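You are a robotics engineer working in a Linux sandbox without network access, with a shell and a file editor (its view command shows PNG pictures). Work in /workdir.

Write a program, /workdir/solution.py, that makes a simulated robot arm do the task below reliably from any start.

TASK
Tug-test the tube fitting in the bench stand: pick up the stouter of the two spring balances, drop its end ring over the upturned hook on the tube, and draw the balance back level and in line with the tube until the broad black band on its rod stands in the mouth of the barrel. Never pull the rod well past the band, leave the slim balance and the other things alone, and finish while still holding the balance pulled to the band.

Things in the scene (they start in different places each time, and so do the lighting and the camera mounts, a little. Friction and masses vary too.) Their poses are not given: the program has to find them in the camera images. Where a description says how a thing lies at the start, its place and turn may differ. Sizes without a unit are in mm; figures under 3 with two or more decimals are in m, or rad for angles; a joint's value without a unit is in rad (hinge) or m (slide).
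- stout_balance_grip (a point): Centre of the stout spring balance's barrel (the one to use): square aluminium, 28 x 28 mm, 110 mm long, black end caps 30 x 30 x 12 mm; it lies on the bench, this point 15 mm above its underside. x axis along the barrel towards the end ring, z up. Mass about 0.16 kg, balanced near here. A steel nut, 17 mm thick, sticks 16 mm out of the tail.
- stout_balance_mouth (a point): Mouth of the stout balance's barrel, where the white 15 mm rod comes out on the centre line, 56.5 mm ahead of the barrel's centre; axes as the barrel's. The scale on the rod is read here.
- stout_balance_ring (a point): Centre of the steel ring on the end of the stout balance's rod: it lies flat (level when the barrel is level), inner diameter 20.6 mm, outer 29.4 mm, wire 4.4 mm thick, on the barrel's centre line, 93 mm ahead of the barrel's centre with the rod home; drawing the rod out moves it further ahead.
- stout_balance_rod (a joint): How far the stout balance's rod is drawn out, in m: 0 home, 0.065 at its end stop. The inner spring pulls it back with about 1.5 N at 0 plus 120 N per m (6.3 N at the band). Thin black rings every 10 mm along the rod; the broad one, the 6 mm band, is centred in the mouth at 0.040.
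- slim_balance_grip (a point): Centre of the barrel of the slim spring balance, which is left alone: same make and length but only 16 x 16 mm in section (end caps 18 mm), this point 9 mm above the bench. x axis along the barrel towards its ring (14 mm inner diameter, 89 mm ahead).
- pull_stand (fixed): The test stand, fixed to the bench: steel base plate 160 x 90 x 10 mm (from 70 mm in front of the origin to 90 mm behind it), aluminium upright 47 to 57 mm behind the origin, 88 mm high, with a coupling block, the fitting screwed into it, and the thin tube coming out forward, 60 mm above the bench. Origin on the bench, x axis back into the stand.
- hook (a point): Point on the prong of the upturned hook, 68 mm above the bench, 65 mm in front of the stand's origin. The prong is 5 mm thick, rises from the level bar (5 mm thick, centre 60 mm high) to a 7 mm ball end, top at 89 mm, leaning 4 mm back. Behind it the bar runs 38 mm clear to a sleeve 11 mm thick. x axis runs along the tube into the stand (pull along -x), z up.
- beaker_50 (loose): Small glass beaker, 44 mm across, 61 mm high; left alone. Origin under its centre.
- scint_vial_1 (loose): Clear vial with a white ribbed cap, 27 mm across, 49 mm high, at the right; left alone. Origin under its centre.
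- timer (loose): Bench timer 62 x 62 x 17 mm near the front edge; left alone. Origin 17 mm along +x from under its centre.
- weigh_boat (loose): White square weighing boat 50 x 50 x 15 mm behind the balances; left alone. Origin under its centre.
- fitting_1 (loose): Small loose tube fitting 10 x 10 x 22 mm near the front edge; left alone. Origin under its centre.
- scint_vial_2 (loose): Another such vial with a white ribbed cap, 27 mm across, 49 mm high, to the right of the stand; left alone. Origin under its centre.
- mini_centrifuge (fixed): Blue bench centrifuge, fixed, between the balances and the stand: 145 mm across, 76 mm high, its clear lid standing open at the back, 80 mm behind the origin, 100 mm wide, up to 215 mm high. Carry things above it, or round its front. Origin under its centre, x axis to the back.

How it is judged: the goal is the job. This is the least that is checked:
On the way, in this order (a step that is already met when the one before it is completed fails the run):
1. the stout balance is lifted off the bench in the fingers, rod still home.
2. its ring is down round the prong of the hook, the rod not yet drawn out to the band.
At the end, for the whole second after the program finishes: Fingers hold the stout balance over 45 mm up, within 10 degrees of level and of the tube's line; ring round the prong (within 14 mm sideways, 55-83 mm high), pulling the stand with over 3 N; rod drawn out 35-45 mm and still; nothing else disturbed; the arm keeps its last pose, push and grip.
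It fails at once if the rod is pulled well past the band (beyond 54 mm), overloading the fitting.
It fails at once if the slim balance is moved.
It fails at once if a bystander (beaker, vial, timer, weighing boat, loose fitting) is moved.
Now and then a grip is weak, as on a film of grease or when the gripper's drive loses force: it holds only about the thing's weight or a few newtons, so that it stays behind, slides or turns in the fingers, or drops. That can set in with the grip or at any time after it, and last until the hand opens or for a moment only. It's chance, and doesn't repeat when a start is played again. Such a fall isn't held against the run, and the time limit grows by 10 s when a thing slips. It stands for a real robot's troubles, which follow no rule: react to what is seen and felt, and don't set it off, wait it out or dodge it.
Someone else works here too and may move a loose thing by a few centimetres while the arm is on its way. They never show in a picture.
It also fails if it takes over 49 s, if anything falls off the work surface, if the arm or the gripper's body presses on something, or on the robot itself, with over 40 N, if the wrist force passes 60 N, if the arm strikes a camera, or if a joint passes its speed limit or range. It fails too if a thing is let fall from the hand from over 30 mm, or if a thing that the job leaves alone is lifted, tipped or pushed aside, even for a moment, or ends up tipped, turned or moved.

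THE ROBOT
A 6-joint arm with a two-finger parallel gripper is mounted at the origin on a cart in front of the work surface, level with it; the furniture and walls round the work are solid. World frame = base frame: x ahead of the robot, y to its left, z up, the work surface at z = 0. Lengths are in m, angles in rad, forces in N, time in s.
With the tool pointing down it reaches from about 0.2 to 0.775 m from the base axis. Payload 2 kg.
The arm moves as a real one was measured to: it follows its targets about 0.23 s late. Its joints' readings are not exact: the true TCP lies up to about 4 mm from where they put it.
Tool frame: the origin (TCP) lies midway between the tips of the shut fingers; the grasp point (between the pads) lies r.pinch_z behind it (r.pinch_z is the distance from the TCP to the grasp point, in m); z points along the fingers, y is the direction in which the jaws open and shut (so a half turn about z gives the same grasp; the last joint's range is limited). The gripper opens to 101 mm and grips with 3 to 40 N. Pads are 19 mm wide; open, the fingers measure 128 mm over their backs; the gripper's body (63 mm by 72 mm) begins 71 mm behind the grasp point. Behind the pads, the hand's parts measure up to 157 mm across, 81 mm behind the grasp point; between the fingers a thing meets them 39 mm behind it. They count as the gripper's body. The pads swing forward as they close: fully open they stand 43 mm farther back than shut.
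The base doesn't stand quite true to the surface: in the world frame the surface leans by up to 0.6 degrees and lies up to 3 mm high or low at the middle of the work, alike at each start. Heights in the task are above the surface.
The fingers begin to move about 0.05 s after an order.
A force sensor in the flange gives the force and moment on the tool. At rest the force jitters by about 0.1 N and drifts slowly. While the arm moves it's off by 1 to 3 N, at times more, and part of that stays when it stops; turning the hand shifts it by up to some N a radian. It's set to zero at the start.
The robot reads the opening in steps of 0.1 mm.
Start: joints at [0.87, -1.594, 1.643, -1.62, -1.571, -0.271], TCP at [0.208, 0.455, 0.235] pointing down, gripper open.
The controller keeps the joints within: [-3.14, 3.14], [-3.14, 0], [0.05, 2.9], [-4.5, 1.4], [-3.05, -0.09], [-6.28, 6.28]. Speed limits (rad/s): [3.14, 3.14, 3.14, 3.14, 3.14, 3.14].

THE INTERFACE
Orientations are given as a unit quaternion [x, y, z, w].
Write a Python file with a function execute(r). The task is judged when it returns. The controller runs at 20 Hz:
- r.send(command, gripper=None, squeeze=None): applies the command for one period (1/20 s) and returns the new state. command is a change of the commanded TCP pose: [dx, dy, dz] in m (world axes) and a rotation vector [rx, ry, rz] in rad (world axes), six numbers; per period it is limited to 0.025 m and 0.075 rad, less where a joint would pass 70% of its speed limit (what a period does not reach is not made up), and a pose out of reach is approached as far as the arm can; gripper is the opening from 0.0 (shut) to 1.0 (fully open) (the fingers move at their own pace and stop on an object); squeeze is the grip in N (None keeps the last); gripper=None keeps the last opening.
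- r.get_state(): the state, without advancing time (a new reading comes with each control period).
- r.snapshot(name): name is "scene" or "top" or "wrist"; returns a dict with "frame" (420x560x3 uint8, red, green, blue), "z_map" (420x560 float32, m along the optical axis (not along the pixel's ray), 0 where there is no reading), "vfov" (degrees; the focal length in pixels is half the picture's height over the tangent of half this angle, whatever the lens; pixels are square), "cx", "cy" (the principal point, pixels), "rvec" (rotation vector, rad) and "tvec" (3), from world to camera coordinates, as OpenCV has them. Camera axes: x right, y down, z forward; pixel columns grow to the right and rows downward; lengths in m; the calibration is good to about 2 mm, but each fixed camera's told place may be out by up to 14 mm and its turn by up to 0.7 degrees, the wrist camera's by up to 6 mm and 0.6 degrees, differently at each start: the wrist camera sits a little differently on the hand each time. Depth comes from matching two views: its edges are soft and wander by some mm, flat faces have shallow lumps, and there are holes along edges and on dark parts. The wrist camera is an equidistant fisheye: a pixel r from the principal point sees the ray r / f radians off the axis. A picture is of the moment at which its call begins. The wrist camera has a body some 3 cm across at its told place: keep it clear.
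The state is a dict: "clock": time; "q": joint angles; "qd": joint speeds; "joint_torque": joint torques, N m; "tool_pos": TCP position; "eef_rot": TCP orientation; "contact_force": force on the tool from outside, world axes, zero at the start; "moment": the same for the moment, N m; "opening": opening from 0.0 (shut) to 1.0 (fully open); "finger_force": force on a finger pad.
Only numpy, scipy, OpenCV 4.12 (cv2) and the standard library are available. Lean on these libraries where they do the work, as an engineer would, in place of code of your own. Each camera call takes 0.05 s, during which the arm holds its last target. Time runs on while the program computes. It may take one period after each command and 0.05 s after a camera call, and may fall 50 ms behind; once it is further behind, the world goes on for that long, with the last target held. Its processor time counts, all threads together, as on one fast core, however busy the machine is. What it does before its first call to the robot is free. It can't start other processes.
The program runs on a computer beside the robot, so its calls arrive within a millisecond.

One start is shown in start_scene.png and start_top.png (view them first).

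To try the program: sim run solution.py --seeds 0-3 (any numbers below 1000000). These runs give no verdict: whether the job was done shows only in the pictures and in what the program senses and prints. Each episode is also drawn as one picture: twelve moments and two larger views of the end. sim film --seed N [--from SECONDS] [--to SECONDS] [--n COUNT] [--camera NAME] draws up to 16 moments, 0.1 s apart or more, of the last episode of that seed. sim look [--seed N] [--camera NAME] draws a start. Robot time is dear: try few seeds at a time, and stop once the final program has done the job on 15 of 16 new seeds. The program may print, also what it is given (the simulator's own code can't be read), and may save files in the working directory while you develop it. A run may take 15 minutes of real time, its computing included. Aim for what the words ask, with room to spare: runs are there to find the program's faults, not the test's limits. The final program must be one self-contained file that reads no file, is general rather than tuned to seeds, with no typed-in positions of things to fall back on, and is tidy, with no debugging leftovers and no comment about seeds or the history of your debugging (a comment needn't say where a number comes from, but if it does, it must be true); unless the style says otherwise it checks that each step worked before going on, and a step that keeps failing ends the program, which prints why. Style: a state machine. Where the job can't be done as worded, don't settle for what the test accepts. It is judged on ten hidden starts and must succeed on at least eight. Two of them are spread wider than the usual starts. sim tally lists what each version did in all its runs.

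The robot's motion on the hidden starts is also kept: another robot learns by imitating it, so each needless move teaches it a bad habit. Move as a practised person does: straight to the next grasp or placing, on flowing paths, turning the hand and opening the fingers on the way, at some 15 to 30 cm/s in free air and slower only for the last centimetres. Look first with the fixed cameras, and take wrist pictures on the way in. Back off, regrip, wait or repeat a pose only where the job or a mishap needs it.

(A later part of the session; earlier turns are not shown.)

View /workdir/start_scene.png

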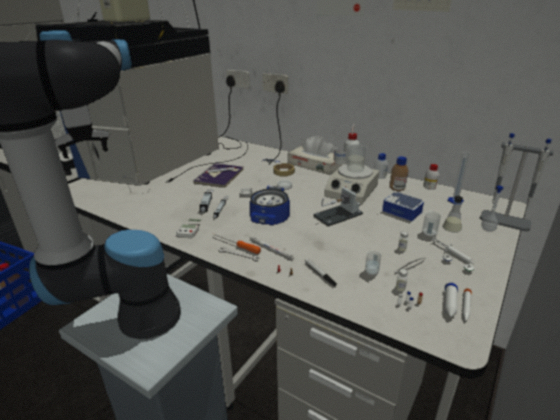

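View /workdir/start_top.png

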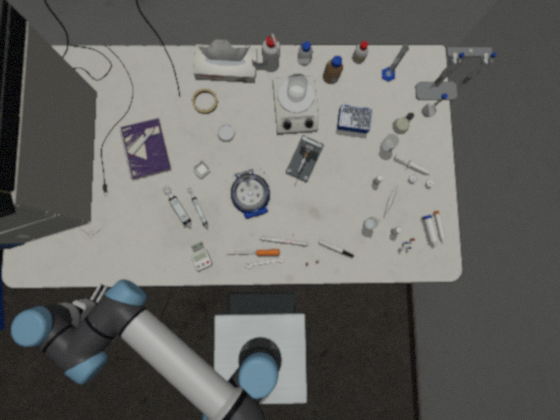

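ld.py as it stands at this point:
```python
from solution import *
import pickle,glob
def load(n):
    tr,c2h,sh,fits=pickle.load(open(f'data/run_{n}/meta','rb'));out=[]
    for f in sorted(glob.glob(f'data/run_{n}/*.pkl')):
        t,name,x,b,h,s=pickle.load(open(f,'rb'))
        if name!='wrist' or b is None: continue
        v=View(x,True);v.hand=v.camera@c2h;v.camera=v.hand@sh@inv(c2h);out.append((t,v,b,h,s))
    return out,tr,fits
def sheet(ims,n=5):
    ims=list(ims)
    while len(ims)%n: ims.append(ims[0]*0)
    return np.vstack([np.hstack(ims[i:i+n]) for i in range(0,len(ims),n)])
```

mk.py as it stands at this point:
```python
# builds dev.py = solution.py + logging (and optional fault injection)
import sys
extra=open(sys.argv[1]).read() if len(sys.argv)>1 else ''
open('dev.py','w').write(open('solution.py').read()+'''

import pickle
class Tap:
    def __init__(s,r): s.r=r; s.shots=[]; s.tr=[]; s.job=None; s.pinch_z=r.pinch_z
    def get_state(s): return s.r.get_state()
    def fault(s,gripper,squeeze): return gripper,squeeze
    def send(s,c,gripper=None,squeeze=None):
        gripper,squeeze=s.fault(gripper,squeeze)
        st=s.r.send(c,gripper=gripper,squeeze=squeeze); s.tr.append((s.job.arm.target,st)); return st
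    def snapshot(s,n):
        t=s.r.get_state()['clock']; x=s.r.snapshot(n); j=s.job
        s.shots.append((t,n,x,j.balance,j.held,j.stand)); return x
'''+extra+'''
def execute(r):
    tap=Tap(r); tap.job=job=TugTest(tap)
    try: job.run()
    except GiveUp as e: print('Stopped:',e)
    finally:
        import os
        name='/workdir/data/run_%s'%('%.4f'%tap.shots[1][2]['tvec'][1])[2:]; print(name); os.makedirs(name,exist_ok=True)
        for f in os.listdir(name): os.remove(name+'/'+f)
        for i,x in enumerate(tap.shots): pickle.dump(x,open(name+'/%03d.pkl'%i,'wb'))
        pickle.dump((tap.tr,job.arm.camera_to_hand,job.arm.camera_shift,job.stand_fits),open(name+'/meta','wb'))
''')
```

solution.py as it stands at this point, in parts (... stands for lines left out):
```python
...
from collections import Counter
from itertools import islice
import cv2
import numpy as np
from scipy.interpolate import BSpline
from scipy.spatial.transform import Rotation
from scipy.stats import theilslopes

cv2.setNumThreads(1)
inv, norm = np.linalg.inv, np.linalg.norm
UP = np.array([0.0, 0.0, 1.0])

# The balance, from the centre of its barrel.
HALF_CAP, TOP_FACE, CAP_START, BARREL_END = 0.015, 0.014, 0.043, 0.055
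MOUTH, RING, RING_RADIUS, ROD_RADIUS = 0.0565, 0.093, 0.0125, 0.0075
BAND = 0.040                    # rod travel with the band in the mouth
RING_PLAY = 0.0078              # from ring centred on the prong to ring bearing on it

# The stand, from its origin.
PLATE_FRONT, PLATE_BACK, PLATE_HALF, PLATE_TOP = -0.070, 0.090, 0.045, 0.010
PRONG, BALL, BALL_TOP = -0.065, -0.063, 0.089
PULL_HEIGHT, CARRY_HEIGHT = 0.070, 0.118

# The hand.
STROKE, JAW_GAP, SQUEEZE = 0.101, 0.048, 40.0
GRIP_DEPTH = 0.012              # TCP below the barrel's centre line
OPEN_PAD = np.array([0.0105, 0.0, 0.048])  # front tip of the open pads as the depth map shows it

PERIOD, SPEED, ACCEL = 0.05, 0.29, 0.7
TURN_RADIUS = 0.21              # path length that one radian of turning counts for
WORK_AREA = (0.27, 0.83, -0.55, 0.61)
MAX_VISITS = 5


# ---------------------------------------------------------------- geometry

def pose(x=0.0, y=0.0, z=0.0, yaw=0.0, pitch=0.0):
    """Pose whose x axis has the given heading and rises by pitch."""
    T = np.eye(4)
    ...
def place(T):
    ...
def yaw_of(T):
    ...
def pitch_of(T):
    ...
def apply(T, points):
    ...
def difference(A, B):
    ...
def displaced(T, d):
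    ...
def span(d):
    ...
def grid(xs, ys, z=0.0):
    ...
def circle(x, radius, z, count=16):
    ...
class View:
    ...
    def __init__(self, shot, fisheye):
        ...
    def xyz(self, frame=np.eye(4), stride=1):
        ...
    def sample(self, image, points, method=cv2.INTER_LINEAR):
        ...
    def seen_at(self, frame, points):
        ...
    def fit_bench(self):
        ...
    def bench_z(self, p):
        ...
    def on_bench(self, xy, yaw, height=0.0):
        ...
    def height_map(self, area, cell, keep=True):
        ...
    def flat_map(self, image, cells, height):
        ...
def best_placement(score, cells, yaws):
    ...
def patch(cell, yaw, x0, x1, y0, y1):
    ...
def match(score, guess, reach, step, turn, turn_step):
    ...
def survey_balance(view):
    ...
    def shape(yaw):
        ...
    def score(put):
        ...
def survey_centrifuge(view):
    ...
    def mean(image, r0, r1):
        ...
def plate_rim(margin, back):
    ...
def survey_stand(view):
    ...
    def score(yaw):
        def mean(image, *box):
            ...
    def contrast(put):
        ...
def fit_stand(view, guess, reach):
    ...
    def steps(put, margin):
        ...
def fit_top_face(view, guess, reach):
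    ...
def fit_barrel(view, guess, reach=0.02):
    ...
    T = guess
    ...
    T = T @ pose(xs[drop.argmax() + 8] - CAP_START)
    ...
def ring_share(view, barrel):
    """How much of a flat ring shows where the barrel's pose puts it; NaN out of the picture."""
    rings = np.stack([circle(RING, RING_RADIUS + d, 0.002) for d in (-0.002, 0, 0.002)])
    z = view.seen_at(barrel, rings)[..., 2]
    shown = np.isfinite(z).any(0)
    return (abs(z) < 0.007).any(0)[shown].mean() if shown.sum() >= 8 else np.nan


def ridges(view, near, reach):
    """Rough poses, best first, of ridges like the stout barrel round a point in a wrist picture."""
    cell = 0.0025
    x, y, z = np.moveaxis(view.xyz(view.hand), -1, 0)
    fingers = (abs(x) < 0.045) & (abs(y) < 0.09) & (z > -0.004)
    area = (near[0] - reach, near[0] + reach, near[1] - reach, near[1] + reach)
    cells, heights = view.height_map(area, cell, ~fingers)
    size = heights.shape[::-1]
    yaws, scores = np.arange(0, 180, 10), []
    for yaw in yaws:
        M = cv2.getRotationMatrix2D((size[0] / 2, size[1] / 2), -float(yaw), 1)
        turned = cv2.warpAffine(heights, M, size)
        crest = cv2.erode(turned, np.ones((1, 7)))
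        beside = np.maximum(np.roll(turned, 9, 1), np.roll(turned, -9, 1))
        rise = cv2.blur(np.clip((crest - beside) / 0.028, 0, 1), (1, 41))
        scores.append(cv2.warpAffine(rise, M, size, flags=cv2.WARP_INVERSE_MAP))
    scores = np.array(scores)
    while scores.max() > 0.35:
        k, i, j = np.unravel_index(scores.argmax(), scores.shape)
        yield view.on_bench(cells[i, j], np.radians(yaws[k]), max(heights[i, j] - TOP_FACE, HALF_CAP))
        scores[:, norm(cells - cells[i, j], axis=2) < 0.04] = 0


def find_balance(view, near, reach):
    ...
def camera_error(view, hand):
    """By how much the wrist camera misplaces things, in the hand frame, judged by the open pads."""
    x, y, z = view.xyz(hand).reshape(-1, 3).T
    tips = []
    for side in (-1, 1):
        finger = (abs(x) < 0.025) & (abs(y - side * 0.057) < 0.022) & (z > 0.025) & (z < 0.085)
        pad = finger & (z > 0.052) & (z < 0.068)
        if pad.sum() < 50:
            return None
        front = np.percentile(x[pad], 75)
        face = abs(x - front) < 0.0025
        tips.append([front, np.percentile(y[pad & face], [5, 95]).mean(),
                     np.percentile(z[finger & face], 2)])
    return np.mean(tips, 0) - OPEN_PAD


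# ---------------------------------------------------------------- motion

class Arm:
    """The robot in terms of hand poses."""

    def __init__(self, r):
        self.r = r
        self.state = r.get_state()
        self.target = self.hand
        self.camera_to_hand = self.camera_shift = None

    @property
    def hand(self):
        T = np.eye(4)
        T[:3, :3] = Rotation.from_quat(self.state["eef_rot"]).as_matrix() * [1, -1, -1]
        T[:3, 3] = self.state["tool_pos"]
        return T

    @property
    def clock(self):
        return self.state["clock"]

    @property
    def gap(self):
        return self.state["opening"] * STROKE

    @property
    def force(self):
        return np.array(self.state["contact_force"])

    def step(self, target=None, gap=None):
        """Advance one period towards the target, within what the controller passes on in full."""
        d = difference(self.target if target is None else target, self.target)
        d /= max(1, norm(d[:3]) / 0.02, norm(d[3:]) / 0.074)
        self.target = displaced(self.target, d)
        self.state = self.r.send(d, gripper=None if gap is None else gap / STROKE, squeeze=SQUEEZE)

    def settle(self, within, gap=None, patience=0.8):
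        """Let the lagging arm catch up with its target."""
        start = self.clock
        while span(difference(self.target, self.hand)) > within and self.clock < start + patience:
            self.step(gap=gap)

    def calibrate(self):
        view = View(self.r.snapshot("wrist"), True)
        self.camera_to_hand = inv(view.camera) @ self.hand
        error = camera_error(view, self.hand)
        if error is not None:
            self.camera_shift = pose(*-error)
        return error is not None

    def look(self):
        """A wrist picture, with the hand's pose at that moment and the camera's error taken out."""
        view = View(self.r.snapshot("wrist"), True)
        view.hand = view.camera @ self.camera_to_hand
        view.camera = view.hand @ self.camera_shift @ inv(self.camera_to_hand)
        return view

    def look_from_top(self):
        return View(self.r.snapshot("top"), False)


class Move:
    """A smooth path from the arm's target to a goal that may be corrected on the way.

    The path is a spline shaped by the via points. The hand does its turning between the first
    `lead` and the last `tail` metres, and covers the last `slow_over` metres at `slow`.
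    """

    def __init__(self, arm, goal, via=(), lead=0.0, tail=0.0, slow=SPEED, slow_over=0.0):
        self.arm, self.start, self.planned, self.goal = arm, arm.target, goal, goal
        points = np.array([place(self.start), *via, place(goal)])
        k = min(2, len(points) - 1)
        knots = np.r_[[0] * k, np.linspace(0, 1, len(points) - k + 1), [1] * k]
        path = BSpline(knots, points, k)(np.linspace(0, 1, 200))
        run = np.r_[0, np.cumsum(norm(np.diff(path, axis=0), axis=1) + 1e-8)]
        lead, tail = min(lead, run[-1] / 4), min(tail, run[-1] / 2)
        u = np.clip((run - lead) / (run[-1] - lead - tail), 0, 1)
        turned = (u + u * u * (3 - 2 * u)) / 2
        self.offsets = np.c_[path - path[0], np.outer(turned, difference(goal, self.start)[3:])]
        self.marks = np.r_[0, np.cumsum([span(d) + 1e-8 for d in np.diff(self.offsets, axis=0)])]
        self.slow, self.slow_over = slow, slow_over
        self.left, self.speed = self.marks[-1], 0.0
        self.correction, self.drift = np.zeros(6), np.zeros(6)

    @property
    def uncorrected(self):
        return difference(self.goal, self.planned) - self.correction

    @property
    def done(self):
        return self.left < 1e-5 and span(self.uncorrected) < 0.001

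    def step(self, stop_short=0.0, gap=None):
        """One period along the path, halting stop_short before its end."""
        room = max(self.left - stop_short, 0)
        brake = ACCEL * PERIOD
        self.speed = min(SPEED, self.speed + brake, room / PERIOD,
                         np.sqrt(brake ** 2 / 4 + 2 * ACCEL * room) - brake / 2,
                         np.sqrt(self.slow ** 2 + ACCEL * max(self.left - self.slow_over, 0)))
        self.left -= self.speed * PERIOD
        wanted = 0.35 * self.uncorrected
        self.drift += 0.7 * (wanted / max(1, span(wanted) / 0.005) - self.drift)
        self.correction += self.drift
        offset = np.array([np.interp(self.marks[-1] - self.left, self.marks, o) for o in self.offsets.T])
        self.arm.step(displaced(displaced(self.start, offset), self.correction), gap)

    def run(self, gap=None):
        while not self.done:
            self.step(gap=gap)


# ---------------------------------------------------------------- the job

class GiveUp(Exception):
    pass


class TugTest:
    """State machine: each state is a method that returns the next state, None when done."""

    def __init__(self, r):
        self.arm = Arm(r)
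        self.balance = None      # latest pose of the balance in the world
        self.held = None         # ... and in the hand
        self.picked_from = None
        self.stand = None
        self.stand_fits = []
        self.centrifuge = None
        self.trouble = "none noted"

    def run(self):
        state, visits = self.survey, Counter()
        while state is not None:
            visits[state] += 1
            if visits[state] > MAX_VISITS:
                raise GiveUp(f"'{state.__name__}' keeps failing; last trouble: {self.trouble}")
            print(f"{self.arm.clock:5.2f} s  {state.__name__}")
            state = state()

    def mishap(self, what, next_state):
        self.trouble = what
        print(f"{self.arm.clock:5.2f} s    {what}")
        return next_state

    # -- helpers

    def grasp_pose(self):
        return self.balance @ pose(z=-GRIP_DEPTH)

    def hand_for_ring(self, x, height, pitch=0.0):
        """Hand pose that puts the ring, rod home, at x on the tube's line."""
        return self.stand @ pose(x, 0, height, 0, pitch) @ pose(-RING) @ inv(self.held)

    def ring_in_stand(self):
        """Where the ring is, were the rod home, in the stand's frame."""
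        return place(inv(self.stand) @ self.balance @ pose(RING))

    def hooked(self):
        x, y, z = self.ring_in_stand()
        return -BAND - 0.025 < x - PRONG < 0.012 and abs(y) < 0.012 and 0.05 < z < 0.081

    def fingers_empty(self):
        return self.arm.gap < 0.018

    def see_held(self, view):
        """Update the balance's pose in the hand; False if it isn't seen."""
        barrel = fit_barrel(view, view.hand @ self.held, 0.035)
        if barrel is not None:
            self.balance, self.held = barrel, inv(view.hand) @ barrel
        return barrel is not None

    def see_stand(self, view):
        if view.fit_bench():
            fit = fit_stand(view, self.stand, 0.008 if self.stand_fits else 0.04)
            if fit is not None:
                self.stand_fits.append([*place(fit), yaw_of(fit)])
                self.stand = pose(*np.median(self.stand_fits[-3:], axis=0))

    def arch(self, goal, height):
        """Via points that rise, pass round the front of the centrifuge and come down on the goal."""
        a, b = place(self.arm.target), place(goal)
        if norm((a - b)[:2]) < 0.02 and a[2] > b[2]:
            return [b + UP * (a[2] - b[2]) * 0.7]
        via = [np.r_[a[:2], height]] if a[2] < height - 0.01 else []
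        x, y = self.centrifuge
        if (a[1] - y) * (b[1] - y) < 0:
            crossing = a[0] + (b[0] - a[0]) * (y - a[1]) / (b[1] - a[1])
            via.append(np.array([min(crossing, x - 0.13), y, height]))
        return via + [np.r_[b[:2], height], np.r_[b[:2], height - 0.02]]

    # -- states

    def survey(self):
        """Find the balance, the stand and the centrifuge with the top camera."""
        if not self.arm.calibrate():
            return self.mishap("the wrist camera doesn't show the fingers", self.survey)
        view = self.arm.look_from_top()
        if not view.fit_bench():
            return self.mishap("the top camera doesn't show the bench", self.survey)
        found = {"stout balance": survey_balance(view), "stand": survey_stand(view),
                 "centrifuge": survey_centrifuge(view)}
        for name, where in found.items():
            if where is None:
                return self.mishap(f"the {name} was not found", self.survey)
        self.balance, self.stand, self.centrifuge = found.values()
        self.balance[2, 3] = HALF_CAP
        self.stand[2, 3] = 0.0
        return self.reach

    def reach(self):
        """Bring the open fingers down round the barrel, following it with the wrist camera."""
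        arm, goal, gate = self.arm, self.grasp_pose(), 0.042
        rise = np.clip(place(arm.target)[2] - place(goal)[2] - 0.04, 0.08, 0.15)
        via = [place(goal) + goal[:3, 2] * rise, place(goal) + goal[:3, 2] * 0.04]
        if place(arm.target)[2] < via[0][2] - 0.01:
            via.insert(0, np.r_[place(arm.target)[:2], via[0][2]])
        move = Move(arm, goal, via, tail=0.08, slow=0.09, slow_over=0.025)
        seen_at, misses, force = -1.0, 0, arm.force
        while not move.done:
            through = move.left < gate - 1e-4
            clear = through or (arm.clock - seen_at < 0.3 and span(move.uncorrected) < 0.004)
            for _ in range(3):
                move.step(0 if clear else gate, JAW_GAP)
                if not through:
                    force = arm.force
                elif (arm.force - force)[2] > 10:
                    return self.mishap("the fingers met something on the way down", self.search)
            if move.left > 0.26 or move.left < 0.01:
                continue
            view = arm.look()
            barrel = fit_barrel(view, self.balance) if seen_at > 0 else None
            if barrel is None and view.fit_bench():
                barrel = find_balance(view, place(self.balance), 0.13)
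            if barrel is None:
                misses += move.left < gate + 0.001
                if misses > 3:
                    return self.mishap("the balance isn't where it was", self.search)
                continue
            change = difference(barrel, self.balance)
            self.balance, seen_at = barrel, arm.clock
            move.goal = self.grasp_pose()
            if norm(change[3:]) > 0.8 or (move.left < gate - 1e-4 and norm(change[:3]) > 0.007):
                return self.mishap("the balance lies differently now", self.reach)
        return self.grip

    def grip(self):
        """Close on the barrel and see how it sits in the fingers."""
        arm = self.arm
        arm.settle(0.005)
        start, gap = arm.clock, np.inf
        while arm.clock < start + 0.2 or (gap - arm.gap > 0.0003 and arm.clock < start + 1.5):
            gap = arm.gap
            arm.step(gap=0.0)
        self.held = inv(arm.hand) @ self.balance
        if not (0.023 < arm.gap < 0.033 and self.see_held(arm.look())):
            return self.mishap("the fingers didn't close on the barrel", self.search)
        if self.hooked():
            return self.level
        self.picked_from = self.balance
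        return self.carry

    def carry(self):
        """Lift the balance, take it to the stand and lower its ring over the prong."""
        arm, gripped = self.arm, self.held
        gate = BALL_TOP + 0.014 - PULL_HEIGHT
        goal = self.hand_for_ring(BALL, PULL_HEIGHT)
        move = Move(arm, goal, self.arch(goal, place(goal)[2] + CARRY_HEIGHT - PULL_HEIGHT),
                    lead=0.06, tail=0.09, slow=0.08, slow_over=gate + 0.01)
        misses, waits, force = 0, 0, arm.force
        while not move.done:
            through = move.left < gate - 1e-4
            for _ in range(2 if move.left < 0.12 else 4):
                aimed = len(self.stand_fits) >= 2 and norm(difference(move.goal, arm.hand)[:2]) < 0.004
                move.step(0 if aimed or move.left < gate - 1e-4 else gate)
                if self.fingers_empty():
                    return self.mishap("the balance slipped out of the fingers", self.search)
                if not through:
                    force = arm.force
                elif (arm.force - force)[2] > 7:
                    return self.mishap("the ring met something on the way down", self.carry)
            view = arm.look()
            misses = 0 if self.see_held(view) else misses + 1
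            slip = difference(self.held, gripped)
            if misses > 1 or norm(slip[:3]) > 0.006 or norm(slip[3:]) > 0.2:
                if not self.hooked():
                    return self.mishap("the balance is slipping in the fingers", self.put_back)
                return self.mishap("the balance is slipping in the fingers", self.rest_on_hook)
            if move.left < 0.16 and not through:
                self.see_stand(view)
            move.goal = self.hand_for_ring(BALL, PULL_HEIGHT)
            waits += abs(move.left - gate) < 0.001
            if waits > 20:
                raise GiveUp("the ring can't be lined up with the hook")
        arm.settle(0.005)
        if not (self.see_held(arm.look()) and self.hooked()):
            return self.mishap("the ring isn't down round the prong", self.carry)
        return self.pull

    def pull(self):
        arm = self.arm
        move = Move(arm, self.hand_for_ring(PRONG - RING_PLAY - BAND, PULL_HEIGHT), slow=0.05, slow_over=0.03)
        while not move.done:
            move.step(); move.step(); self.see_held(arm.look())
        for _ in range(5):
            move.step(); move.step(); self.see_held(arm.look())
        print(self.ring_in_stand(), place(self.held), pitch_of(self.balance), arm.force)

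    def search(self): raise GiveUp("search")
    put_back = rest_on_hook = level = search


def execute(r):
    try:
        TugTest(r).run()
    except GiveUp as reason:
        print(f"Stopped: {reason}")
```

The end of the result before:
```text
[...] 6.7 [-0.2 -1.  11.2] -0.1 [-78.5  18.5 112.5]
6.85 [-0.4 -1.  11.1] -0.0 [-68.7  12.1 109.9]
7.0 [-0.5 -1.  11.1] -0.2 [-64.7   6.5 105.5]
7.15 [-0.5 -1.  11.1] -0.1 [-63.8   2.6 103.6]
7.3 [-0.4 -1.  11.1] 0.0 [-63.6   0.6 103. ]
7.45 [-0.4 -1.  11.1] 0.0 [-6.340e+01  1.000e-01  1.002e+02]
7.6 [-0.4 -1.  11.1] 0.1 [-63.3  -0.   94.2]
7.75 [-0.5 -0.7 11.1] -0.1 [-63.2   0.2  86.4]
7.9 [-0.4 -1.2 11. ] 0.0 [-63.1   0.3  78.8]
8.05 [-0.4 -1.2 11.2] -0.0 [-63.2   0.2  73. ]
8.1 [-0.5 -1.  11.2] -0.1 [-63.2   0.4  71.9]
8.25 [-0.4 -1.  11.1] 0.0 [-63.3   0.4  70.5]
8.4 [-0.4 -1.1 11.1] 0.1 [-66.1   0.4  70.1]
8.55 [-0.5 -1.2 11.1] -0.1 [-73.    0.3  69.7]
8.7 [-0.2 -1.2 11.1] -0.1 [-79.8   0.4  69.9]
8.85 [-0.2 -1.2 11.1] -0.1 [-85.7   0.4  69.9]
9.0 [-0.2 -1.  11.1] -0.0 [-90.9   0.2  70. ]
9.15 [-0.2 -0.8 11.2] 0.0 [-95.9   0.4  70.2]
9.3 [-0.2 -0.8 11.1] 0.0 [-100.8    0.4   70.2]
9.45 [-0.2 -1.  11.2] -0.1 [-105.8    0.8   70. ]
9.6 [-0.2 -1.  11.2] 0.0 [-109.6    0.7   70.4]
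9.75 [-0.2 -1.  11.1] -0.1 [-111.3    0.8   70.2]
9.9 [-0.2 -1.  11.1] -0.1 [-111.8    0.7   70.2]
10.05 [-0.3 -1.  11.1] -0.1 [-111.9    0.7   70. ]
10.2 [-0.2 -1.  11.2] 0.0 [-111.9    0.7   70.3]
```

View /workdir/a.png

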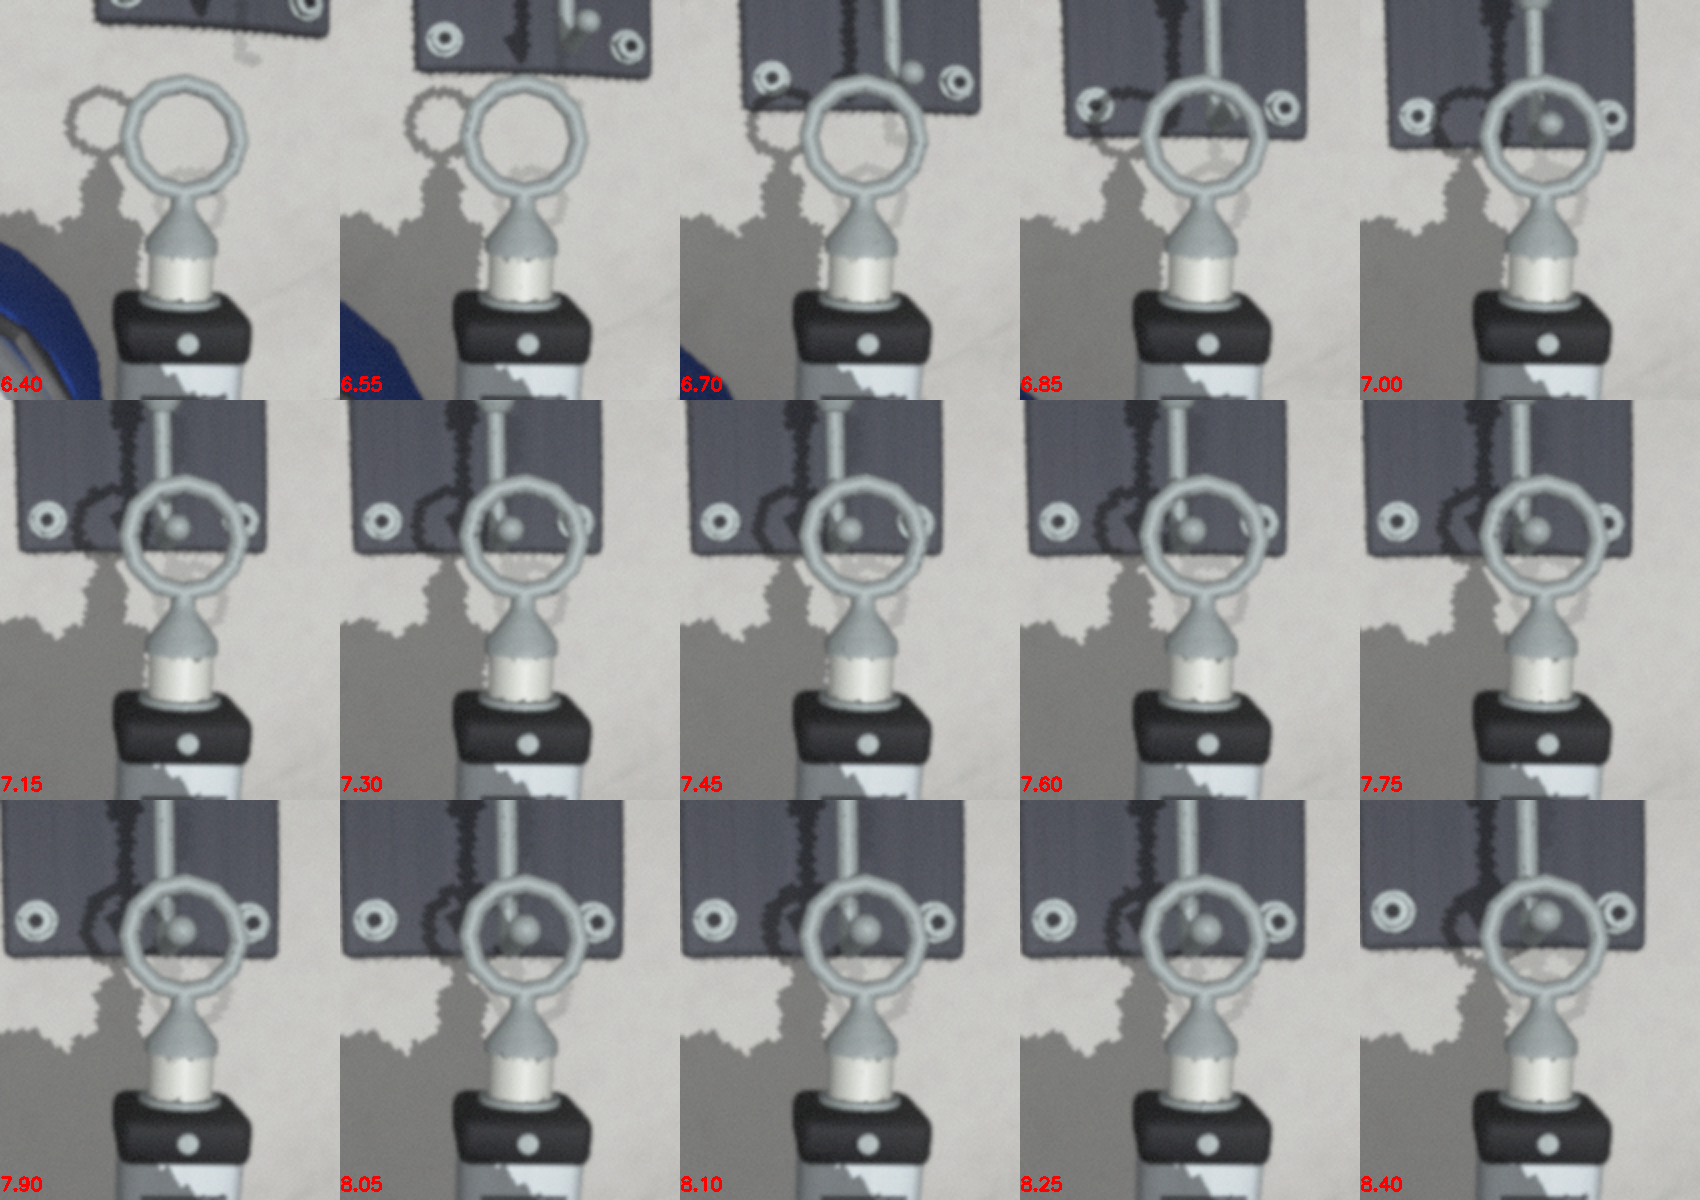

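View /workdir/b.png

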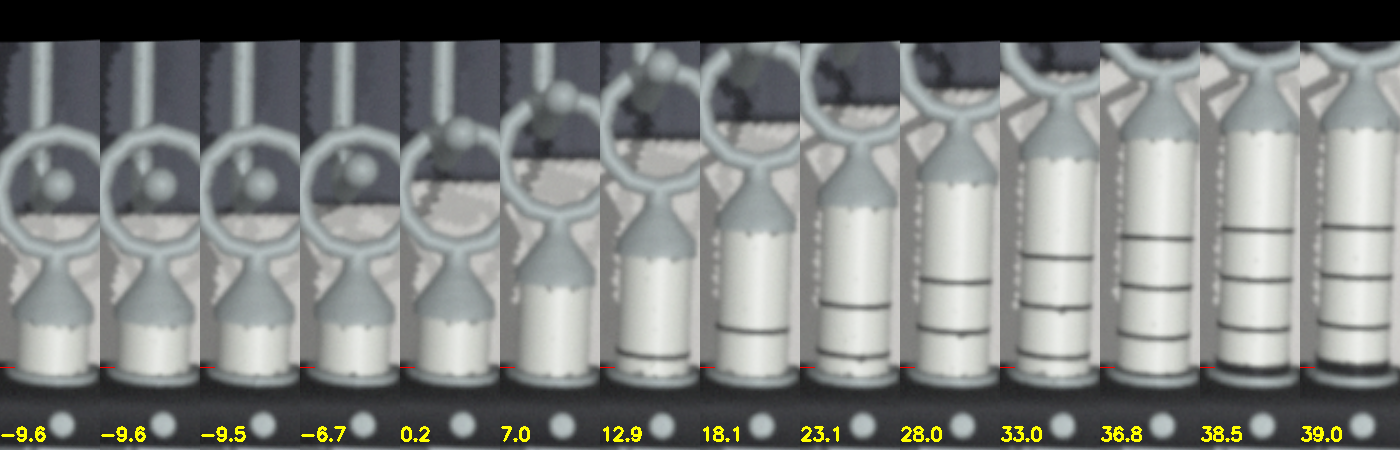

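```bash
cd /workdir; cat > v8.py <<'E'
from ld import *
o,tr,f=load('5214')
for T,st in tr[-46::2]:print(round(st['clock'],2),round(st['finger_force'],1),(st['contact_force']@T[:3,:3]).round(1),(st['moment']@T[:3,:3]).round(2))
ims=[]
for t,v,b,h,s in o:
    if abs(t-6.0)<.01 or abs(t-6.7)<.01 or t>10.1:
        v.fit_bench();ims+= [v.rgb[...,::-1],cv2.applyColorMap(np.clip(np.nan_to_num(v.height)*2550,0,255).astype('u1'),cv2.COLORMAP_TURBO)]
        q=v.xyz(s).reshape(-1,3);q=q[(q[:,0]>-.3)&(q[:,0]<-.1)&(q[:,2]>.045)&(q[:,2]<.08)&(q[:,1]>.0)]
        if t<7:
          for z in(.045,.05,.055,.06,.065,.07):
            m=q[(q[:,2]>z)&(q[:,2]<z+.005)&(q[:,1]>.017)];print(t,z,m[np.argsort(m[:,1])[30]].round(3))
cv2.imwrite('a.png',sheet(ims,2))
E
python3 v8.py
```

View /workdir/a.png

```text
6.8 35.9 [ 2.5  3.3 -1.7] [-0.04 -0.07 -0.09]
6.95 35.9 [ 0.6  3.1 -2.3] [-0.05 -0.02 -0.1 ]
7.1 35.9 [ 1.7  3.1 -2.4] [-0.05  0.01 -0.1 ]
7.25 35.9 [ 1.   3.1 -1.3] [-0.03  0.03 -0.1 ]
7.4 35.9 [ 1.6  3.1 -0.8] [-0.02  0.02 -0.1 ]
7.55 35.9 [ 1.7  3.  -0.7] [-0.02  0.03 -0.1 ]
7.7 35.9 [ 2.   3.2 -1.9] [-0.02  0.03 -0.09]
7.85 35.9 [ 1.2  3.4 -1.3] [-0.02  0.03 -0.08]
8.0 35.9 [ 1.9  2.7 -1.5] [-0.02  0.02 -0.09]
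8.2 35.9 [ 1.5  2.5 -1.5] [-0.02  0.04 -0.09]
8.35 35.9 [ 1.3  3.2 -1.7] [-0.01  0.01 -0.1 ]
8.5 35.9 [ 1.   3.1 -2. ] [-0.02  0.04 -0.09]
8.65 35.9 [ 4.5  4.2 -1.8] [ 0.25 -0.66 -0.  ]
8.8 35.9 [ 4.   4.2 -2.6] [ 0.41 -0.89  0.05]
8.95 35.9 [ 4.5  4.2 -2.8] [ 0.55 -1.1   0.09]
9.1 35.9 [ 6.   4.6 -2.4] [ 0.7  -1.28  0.15]
9.25 36.0 [ 6.6  5.7 -2.7] [ 0.81 -1.48  0.23]
9.4 36.0 [ 6.5  6.  -2.5] [ 0.93 -1.65  0.27]
9.55 36.0 [ 8.1  6.2 -2.6] [ 1.01 -1.79  0.32]
9.7 36.0 [ 8.5  6.3 -2. ] [ 1.06 -1.88  0.33]
9.85 36.0 [ 8.3  6.4 -2. ] [ 1.06 -1.92  0.34]
10.0 36.0 [ 8.4  6.5 -1.9] [ 1.06 -1.93  0.34]
10.15 36.0 [ 8.3  6.6 -1.9] [ 1.08 -1.91  0.33]
6.0 0.045 [-0.17   0.046  0.047]
6.0 0.05 [-0.222  0.047  0.055]
6.0 0.055 [-0.205  0.047  0.059]
6.0 0.06 [-0.204  0.048  0.063]
6.0 0.065 [-0.204  0.047  0.068]
6.0 0.07 [-0.18   0.044  0.074]
6.7 0.045 [-0.18   0.054  0.049]
6.7 0.05 [-0.179  0.054  0.05 ]
6.7 0.055 [-0.181  0.054  0.057]
6.7 0.06 [-0.188  0.052  0.064]
6.7 0.065 [-0.191  0.051  0.066]
6.7 0.07 [-0.193  0.051  0.074]
```

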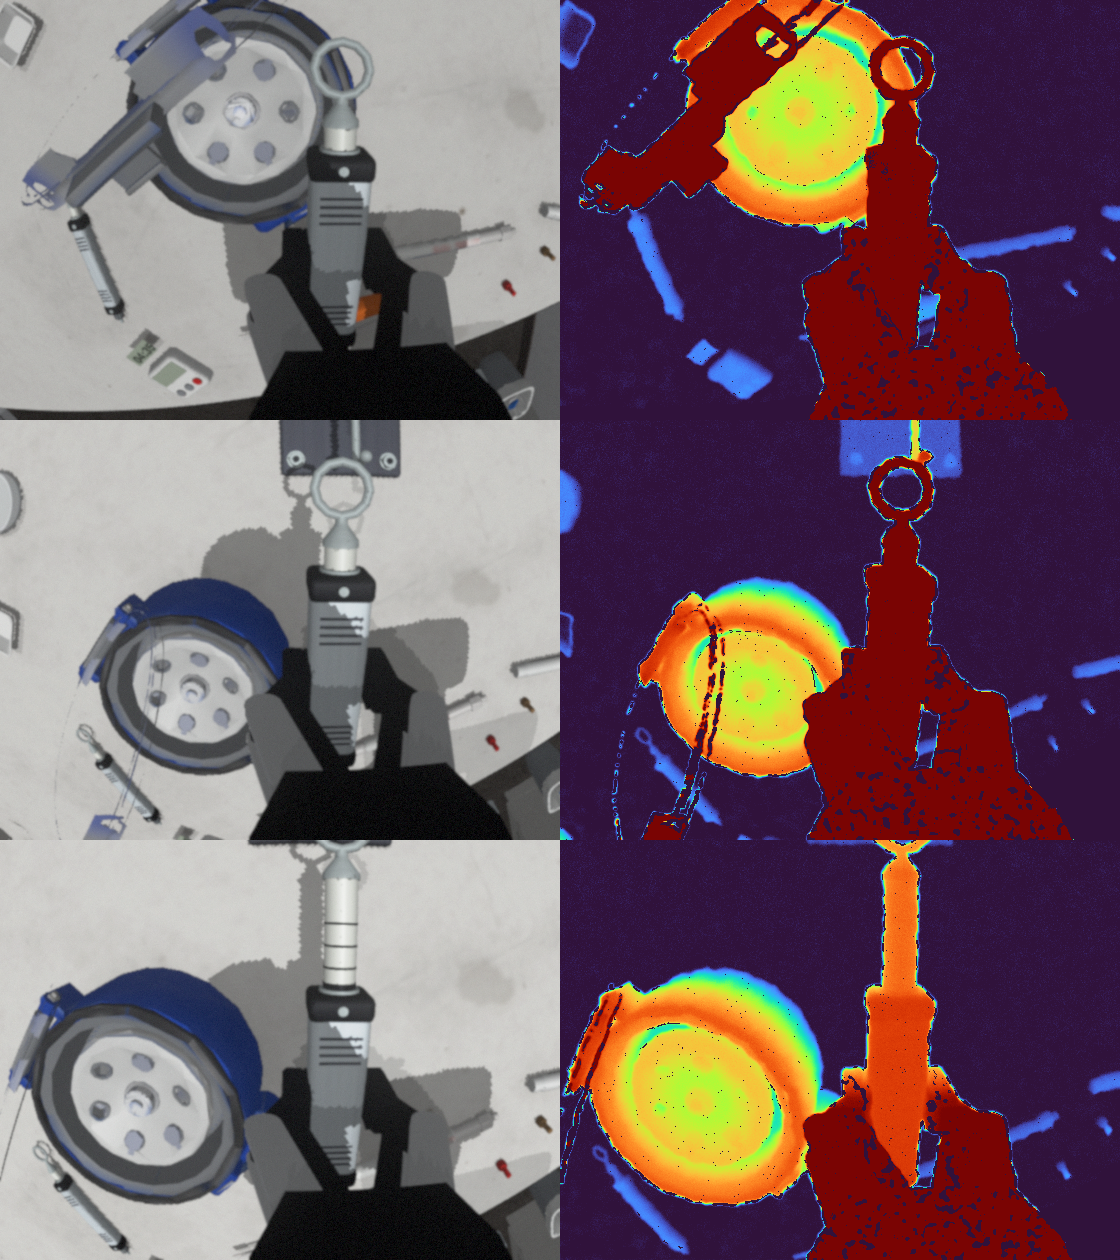

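```bash
cd /workdir; python3 - <<'E'
s=open('solution.py').read()
s=s.replace("0.015, 0.014, 0.043, 0.055","0.015, 0.014, 0.044, 0.056")
s=s.replace("RING_PLAY = 0.0078              #","RING_PLAY = 0.0085              #")
s=s.replace("PULL_HEIGHT, CARRY_HEIGHT = 0.070, 0.118","""PULL_HEIGHT, CARRY_HEIGHT = 0.070, 0.118   # of the ring
REST_HEIGHT, REST_PITCH = 0.0635, 0.325    # ring lying on the hook's bar, tail on the bench""")
s=s.replace("0.101, 0.048, 40.0","0.101, 0.046, 40.0")
s=s.replace('''def ridges(view''','''def read_rod(view, barrel):
    """How far the rod is drawn out, from its thin black rings; None unless two of them show."""
    xs = np.arange(0.0015, 0.058, 0.0002)
    lanes = grid(MOUTH + xs, [-0.002, -0.001, 0, 0.001, 0.002], ROD_RADIUS)
    light = np.nan_to_num(view.sample(view.light, apply(barrel, lanes)).mean(1, keepdims=True))
    lines = cv2.morphologyEx(light, cv2.MORPH_BLACKHAT, np.ones((13, 1)))[:, 0]
    travels = np.arange(0.023, 0.055, 0.0001)
    # The rings mark 10, 20 and 30 mm; where 0 mm would be, the rod is plain.
    plain, *marks = (np.interp(travels - mark, xs, lines, left=np.nan) for mark in (0, 0.01, 0.02, 0.03))
    marks = np.array(marks) - 0.12
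    best = (np.nansum(marks, 0) - plain).argmax()
    return travels[best] if np.nanmin(marks[:, best]) > 0 else None


def ridges(view''')
s=s.replace('''    def calibrate(self):''','''    def halt(self, gap=None):
        """Stop where the hand is now rather than where its target has run ahead to."""
        here = self.hand
        while span(difference(here, self.target)) > 1e-4:
            self.step(here, gap)

    def calibrate(self):''')
s=s.replace('''    def run(self, gap=None):
        while not self.done:
            self.step(gap=gap)
''','''    def run(self, gap=None):
        """Go all the way; False if the hand was stopped by a push."""
        force = self.arm.force
        while not self.done:
            self.step(gap=gap)
            if norm(self.arm.force - force) > HARD_PUSH:
                self.arm.halt()
                return False
        return True
''')
s=s.replace("MAX_VISITS = 5","HARD_PUSH = 15.0\nMAX_VISITS = 6")
a=s.index("    # -- helpers");b=s.index("def execute")
s=s[:a]+'''    # -- helpers

    def grasp_pose(self):
        return self.balance @ pose(z=-GRIP_DEPTH)

    def balance_at_hook(self, x, height, pitch=0.0):
        """The balance in line with the tube, its ring (rod home) at x in the stand's frame."""
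        return self.stand @ pose(x, 0, height, 0, pitch) @ pose(-RING)

    def ring_from_prong(self):
        """Where the ring is, were the rod home: back, left of the prong and above the bench."""
        return place(inv(self.stand @ pose(PRONG)) @ self.balance @ pose(RING))

    def hooked(self):
        x, y, z = self.ring_from_prong()
        return np.hypot(x, y) < 0.013 and 0.05 < z < 0.081

    def fingers_empty(self):
        return self.arm.gap < 0.018

    def grip_weak(self):
        return self.arm.state["finger_force"] < 0.4 * SQUEEZE

    def see_held(self, view):
        """Update the balance's pose in the world and in the hand; False if it isn't seen."""
        barrel = fit_barrel(view, view.hand @ self.held, 0.035)
        if barrel is not None:
            self.balance, self.held = barrel, inv(view.hand) @ barrel
        return barrel is not None

    def slipped(self, gripped):
        change = difference(self.held, gripped)
        return norm(change[:3]) > 0.005 or norm(change[3:]) > 0.1

    def see_stand(self, view):
        if view.fit_bench():
            fit = fit_stand(view, self.stand, 0.008 if self.stand_fits else 0.04)
            if fit is not None:
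                self.stand_fits.append([*place(fit), yaw_of(fit)])
                self.stand = pose(*np.median(self.stand_fits[-3:], axis=0))

    def arch(self, goal):
        """Via points that rise, pass round the front of the centrifuge and come down on the goal."""
        a, b = place(self.arm.target), place(goal)
        height = place(self.stand)[2] + CARRY_HEIGHT - place(self.held)[2]
        via = [a + UP * 0.02, np.r_[a[:2], height]] if a[2] < height - 0.03 else []
        x, y = self.centrifuge
        if (a[1] - y) * (b[1] - y) < 0:
            crossing = a[0] + (b[0] - a[0]) * (y - a[1]) / (b[1] - a[1])
            via.append(np.array([min(crossing, x - 0.13), y, height]))
        return via + [np.r_[b[:2], height], np.r_[b[:2], height - 0.02]]

    def hand_for_rest(self, barrel):
        """Hand pose, square to the barrel, that lays it down at the given pose."""
        x, _, z = place(inv(self.held))
        return barrel @ pose(x, 0, max(z, -GRIP_DEPTH) + 0.001)

    # -- states of the job

    def survey(self):
        """Find the balance, the stand and the centrifuge with the top camera."""
        if not self.arm.calibrate():
            return self.mishap("the wrist camera doesn't show the fingers", self.survey)
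        view = self.arm.look_from_top()
        if not view.fit_bench():
            return self.mishap("the top camera doesn't show the bench", self.survey)
        found = {"stout balance": survey_balance(view), "stand": survey_stand(view),
                 "centrifuge": survey_centrifuge(view)}
        for name, where in found.items():
            if where is None:
                return self.mishap(f"the {name} was not found", self.survey)
        self.balance, self.stand, self.centrifuge = found.values()
        self.balance[2, 3], self.stand[2, 3] = HALF_CAP, 0.0   # this camera's heights are poor
        return self.reach

    def reach(self):
        """Bring the open fingers down round the barrel, following it with the wrist camera."""
        arm, goal = self.arm, self.grasp_pose()
        gate = 0.042            # the fingertips go no nearer without a fresh sight of the barrel
        rise = np.clip(place(arm.target)[2] - place(goal)[2] - 0.04, 0.09, 0.15)
        via = [place(goal) + goal[:3, 2] * rise, place(goal) + goal[:3, 2] * 0.04]
        move = Move(arm, goal, via, tail=0.08, slow=0.09, slow_over=0.025)
        seen_at, misses, force = -np.inf, 0, arm.force
        while not move.done:
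            clear = arm.clock - seen_at < 0.3 and span(move.uncorrected) < 0.004
            for _ in range(3):
                move.step(0 if clear or move.within(gate) else gate, JAW_GAP)
                if not move.within(gate):
                    force = arm.force
                elif (arm.force - force)[2] > 10:
                    arm.halt()
                    return self.mishap("the fingers met something on the way down", self.search)
            if not 0.01 < move.left < 0.26:
                continue
            view = arm.look()
            barrel = fit_barrel(view, self.balance) if seen_at > 0 else None
            if barrel is None and view.fit_bench():
                barrel = find_balance(view, place(self.balance), 0.13)
            if barrel is None:
                misses += move.within(gate + 0.001)
                if misses > 2:
                    return self.mishap("the balance isn't where it was", self.search)
                continue
            change = difference(barrel, self.balance)
            self.balance, seen_at = barrel, arm.clock
            move.goal = self.grasp_pose()
            if move.within(gate) and span(change) > 0.008:
                arm.halt()
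                return self.mishap("the balance has moved", self.search)
            if norm(change[3:]) > 0.8:
                return self.mishap("the balance lies another way round", self.reach)
        return self.grip

    def grip(self):
        """Close on the barrel and see how it sits in the fingers."""
        arm = self.arm
        arm.settle(0.005)
        start, gap = arm.clock, np.inf
        while arm.clock < start + 0.2 or (gap - arm.gap > 0.0003 and arm.clock < start + 1.5):
            gap = arm.gap
            arm.step(gap=0.0)
        self.held = inv(arm.hand) @ self.balance
        if not (0.023 < arm.gap < 0.033 and self.see_held(arm.look())):
            return self.mishap("the fingers didn't close on the barrel", self.release)
        if self.hooked():
            return self.level
        self.picked_from = self.balance
        return self.carry

    def carry(self):
        """Lift the balance, take it to the stand and lower its ring over the prong."""
        arm, gripped = self.arm, self.held
        gate = BALL_TOP + 0.014 - PULL_HEIGHT    # the ring goes no lower until it is lined up
        goal = self.balance_at_hook(BALL, PULL_HEIGHT) @ inv(self.held)
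        move = Move(arm, goal, self.arch(goal), lead=0.06, tail=0.09, slow=0.08, slow_over=gate + 0.01)
        misses, waits, force = 0, 0, arm.force
        while not move.done:
            for _ in range(2 if move.left < 0.12 else 4):
                aimed = len(self.stand_fits) >= 2 and norm(difference(move.goal, arm.hand)[:2]) < 0.004
                move.step(0 if aimed or move.within(gate) else gate)
                if self.fingers_empty():
                    return self.mishap("the balance slipped out of the fingers", self.release)
                if self.grip_weak() and self.over_pick_up():
                    return self.mishap("the grip has gone weak", self.put_back)
                if not move.within(gate):
                    force = arm.force
                elif (arm.force - force)[2] > 7:
                    return self.mishap("the ring met something on the way down", self.back_off)
            view = arm.look()
            misses = 0 if self.see_held(view) else misses + 1
            if misses > 1 or self.slipped(gripped):
                return self.mishap("the balance is slipping in the fingers",
                                   self.rest_on_hook if self.hooked() else self.put_back)
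            if move.left < 0.16 and not move.within(gate):
                self.see_stand(view)
            move.goal = self.balance_at_hook(BALL, PULL_HEIGHT) @ inv(self.held)
            waits += abs(move.left - gate) < 0.001
            if waits > 12:
                return self.mishap("the ring can't be lined up with the hook", self.back_off)
        arm.settle(0.005)
        if not (self.see_held(arm.look()) and self.hooked()):
            return self.mishap("the ring isn't down round the prong", self.back_off)
        return self.pull

    def pull(self):
        """Draw the balance back until the rod's scale reads the band, and check that it stays."""
        arm, gripped, slack_force = self.arm, self.held, self.arm.force
        along = self.stand[:3, 0]
        goal = self.balance_at_hook(PRONG - RING_PLAY - BAND, PULL_HEIGHT) @ inv(self.held)
        move = Move(arm, goal, slow=0.06, slow_over=0.03)
        start, misses, shifts, readings = arm.clock, 0, [], []
        while arm.clock < start + 5:
            for _ in range(2):
                move.step()
                if self.fingers_empty():
                    return self.mishap("the balance slipped out of the fingers", self.release)
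                if self.grip_weak():
                    return self.mishap("the grip has gone weak", self.rest_on_hook)
                if (arm.force - slack_force) @ along > 12:
                    return self.mishap("the pull is too hard", self.rest_on_hook)
            view = arm.look()
            seen = self.see_held(view)
            if self.slipped(gripped):
                return self.mishap("the balance is slipping in the fingers", self.rest_on_hook)
            travel = read_rod(view, self.balance) if seen else None
            if travel is None:
                misses += move.done or not seen
                if misses > 3:
                    return self.mishap("the rod isn't seen to come out",
                                       self.back_off if seen else self.rest_on_hook)
                continue
            shifts.append(difference(view.hand, goal)[:3] @ along + travel - BAND)
            move.goal = displaced(goal, np.r_[along * np.clip(np.median(shifts[-3:]), -0.01, 0.01), 0, 0, 0])
            readings.append(travel)
            last = np.array(readings[-3:])
            if move.done and len(last) == 3 and abs(last - BAND).max() < 0.0015 and np.ptp(last) < 0.0005:
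                pull = (arm.force - slack_force) @ along
                skew = norm(difference(self.balance, self.stand)[3:])
                if pull < 3 or skew > 0.09:
                    return self.mishap("the balance isn't pulling in line", self.rest_on_hook)
                print(f"Holding: rod out {travel * 1000:.1f} mm, pull {pull:.1f} N, "
                      f"{np.degrees(skew):.1f} degrees off the tube's line")
                return None
        return self.mishap("the band doesn't stay in the mouth", self.rest_on_hook)

    # -- states after a mishap

    def back_off(self):
        """Lift the ring clear of the hook, to take aim afresh."""
        arm = self.arm
        arm.halt()
        rise = CARRY_HEIGHT - self.ring_from_prong()[2]
        Move(arm, pose(z=max(rise, 0.01)) @ arm.target, slow=0.1, slow_over=0.05).run()
        self.stand_fits = []
        if self.fingers_empty():
            return self.release
        return self.carry if self.see_held(arm.look()) else self.put_back

    def put_back(self):
        """Lay the balance down where it was picked up, to grip it afresh."""
        arm = self.arm
        if place(arm.hand @ self.held)[2] < place(self.picked_from)[2] + 0.012:
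            return self.release
        goal = self.hand_for_rest(self.picked_from)
        if self.over_pick_up():
            arm.halt()
            via = [np.r_[place(goal)[:2], place(arm.target)[2]]]
        else:
            via = self.arch(goal)
        move = Move(arm, goal, via, tail=0.06, slow=0.07, slow_over=0.03)
        force = arm.force
        while not move.done:
            for _ in range(3):
                move.step()
                if self.fingers_empty():
                    return self.mishap("the balance slipped out of the fingers", self.release)
                if not move.within(0.05):
                    force = arm.force
                elif (arm.force - force)[2] > 8:
                    return self.release
            if self.see_held(arm.look()):
                move.goal = self.hand_for_rest(self.picked_from)
        arm.settle(0.002)
        return self.release

    def rest_on_hook(self):
        """Slacken and lower the tail to the bench, the ring still on the hook, to grip afresh."""
        arm = self.arm
        arm.halt()
        arm.settle(0.001, patience=0.3)
        if self.fingers_empty():
            return self.release
        self.see_held(arm.look())
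        slack = self.hand_for_rest(self.balance_at_hook(PRONG - 0.004, PULL_HEIGHT))
        goal = self.hand_for_rest(self.balance_at_hook(PRONG - 0.004, REST_HEIGHT, REST_PITCH))
        for leg in (slack, goal):
            if not Move(arm, leg, slow=0.08, slow_over=0.1).run() or self.fingers_empty():
                break
        arm.settle(0.002)
        self.balance = arm.hand @ self.held
        lowest = place(self.balance @ pose(-BARREL_END, 0, -HALF_CAP))[2] - place(self.stand)[2]
        if lowest > 0.02 and not self.fingers_empty():
            return self.mishap("the tail won't come down to the bench", self.rest_on_hook)
        return self.release

    def release(self):
        """Open the fingers; if the barrel lies between or just below them, go straight back to it."""
        arm = self.arm
        arm.halt(JAW_GAP)
        start = arm.clock
        while arm.gap < JAW_GAP - 0.002 and arm.clock < start + 1:
            arm.step(gap=JAW_GAP)
        arm.settle(0.002)
        view = arm.look()
        barrel = fit_barrel(view, self.balance, 0.035)
        if barrel is None or ring_share(view, barrel) < 0.6:
            return self.search
        self.balance = barrel
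        off = inv(arm.target) @ self.grasp_pose()
        if abs(place(off)[1]) > 0.006 or abs(yaw_of(off)) > 0.15 or norm(place(off)) > 0.07:
            return self.search
        Move(arm, self.grasp_pose(), slow=0.08, slow_over=0.1).run()
        arm.settle(0.002)
        return self.grip

    def search(self):
        """Look for the balance from just above its last place, then from higher, then from the top."""
        arm = self.arm
        near = place(self.balance)
        for height in (0.11, 0.24):
            here = place(arm.target)
            if here[2] < height - 0.02:
                xy = here[:2] if height < 0.2 else near[:2]
                Move(arm, pose(*xy, height, yaw_of(arm.target)), [np.r_[here[:2], height - 0.02]],
                     lead=0.03).run(JAW_GAP)
                arm.settle(0.02)
            view = arm.look()
            barrel = find_balance(view, near, 0.1 + height) if view.fit_bench() else None
            if barrel is not None:
                self.balance = barrel
                return self.reach
        view = arm.look_from_top()
        barrel = survey_balance(view) if view.fit_bench() else None
        if barrel is None:
            return self.mishap("the balance isn't seen lying with its ring flat", self.search)
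        self.balance = barrel
        self.balance[2, 3] = HALF_CAP
        return self.reach

    def level(self):
        """Raise the tail of the balance, gripped afresh on the hook, until it is level."""
        arm = self.arm
        goal = self.balance_at_hook(PRONG - 0.002, PULL_HEIGHT) @ inv(self.held)
        gripped = self.held
        free = Move(arm, goal, slow=0.1, slow_over=0.1).run()
        arm.settle(0.004)
        if not (free and self.see_held(arm.look()) and self.hooked()) or self.slipped(gripped):
            return self.mishap("the balance didn't come level on the hook", self.rest_on_hook)
        return self.pull


'''+s[b:]
s=s.replace('''    def grip_weak(self):''','''    def over_pick_up(self):
        return norm(difference(self.arm.hand, self.picked_from)[:2]) < 0.03

    def grip_weak(self):''')
s=s.replace('''    def step(self, stop_short''','''    def within(self, distance):
        return self.left < distance - 1e-4

    def step(self, stop_short''')
open('solution.py','w').write(s)
E
cat > v9.py <<'E'
from ld import *
o,tr,f=load('5214')
for t,v,b,h,s in o:
    if h is None:continue
    T=fit_barrel(v,v.hand@h,.035);r=place(inv(s)@T@pose(RING));e=read_rod(v,T)
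    if e or t>8:print(round(t,2),round((PRONG-RING_PLAY-r[0])*1e3,1),e)
E
python3 v9.py; python3 mk.py; sim run dev.py --seeds 0,2,4,5
```

```text
8.05 -9.3 None
8.1 -9.6 None
8.25 -9.2 None
8.4 -6.4 None
8.55 0.5 None
8.7 7.3 None
8.85 13.2 None
9.0 18.4 None
9.15 23.4 0.0231
9.3 28.4 0.02809999999999997
9.45 33.3 0.033099999999999935
9.6 37.1 0.03689999999999992
9.75 38.8 0.03849999999999991
9.9 39.2 0.0390999999999999
10.05 39.4 0.039299999999999904
10.2 39.5 0.039299999999999904
seed 0: ran (15.09 s, 0.19 s of it while the program computed)
  peaks (forces smoothed over 0.04 s; joint_speed as a share of its limit): {'wrist_N': 16.9, 'joint_speed': 0.25}
  printed:
     0.00 s  survey
     0.00 s  reach
     2.79 s  grip
     3.19 s  carry
     4.04 s    the grip has gone weak
     4.04 s  put_back
     4.24 s    the balance slipped out of the fingers
     4.24 s  release
     4.69 s  search
     5.04 s  reach
     6.59 s  grip
     7.04 s  carry
    11.79 s  pull
    Holding: rod out 39.3 mm, pull 6.5 N, 0.5 degrees off the tube's line
    /workdir/data/run_5397
seed 2: ran (11.79 s, 0.19 s of it while the program computed)
  peaks (forces smoothed over 0.04 s; joint_speed as a share of its limit): {'wrist_N': 12.86, 'joint_speed': 0.32}; upsets: ['stout_balance was moved 19 mm at 2.0 s']
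  printed:
     0.00 s  survey
     0.00 s  reach
     3.64 s  grip
     4.09 s  carry
     8.49 s  pull
    Holding: rod out 39.5 mm, pull 6.0 N, 0.3 degrees off the tube's line
    /workdir/data/run_5280
seed 4: stopped at 12.15 s: the force at the wrist passed 60 N (12.15 s, 0.19 s of it while the program computed)
  peaks (forces smoothed over 0.04 s; joint_speed as a share of its limit): {'wrist_N': 60.74, 'joint_speed': 0.21}
  printed:
     0.00 s  survey
     0.00 s  reach
     3.24 s  grip
     3.64 s  carry
     7.84 s  pull
     8.39 s    the pull is too hard
     8.39 s  rest_on_hook
    10.79 s  release
    /workdir/data/run_5350
seed 5: ran (11.39 s, 0.19 s of it while the program computed)
  peaks (forces smoothed over 0.04 s; joint_speed as a share of its limit): {'wrist_N': 21.41, 'joint_speed': 0.31}
  printed:
     0.00 s  survey
     0.00 s  reach
     3.24 s  grip
     3.59 s  carry
     8.09 s  pull
    Holding: rod out 39.5 mm, pull 6.0 N, 1.0 degrees off the tube's line
    /workdir/data/run_5260
seed 0 drawn, picture: /workdir/pics/film_28_0.png
seed 2 drawn, picture: /workdir/pics/film_28_2.png
seed 4 drawn, picture: /workdir/pics/film_28_4.png
seed 5 drawn, picture: /workdir/pics/film_28_5.png
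4 run
```

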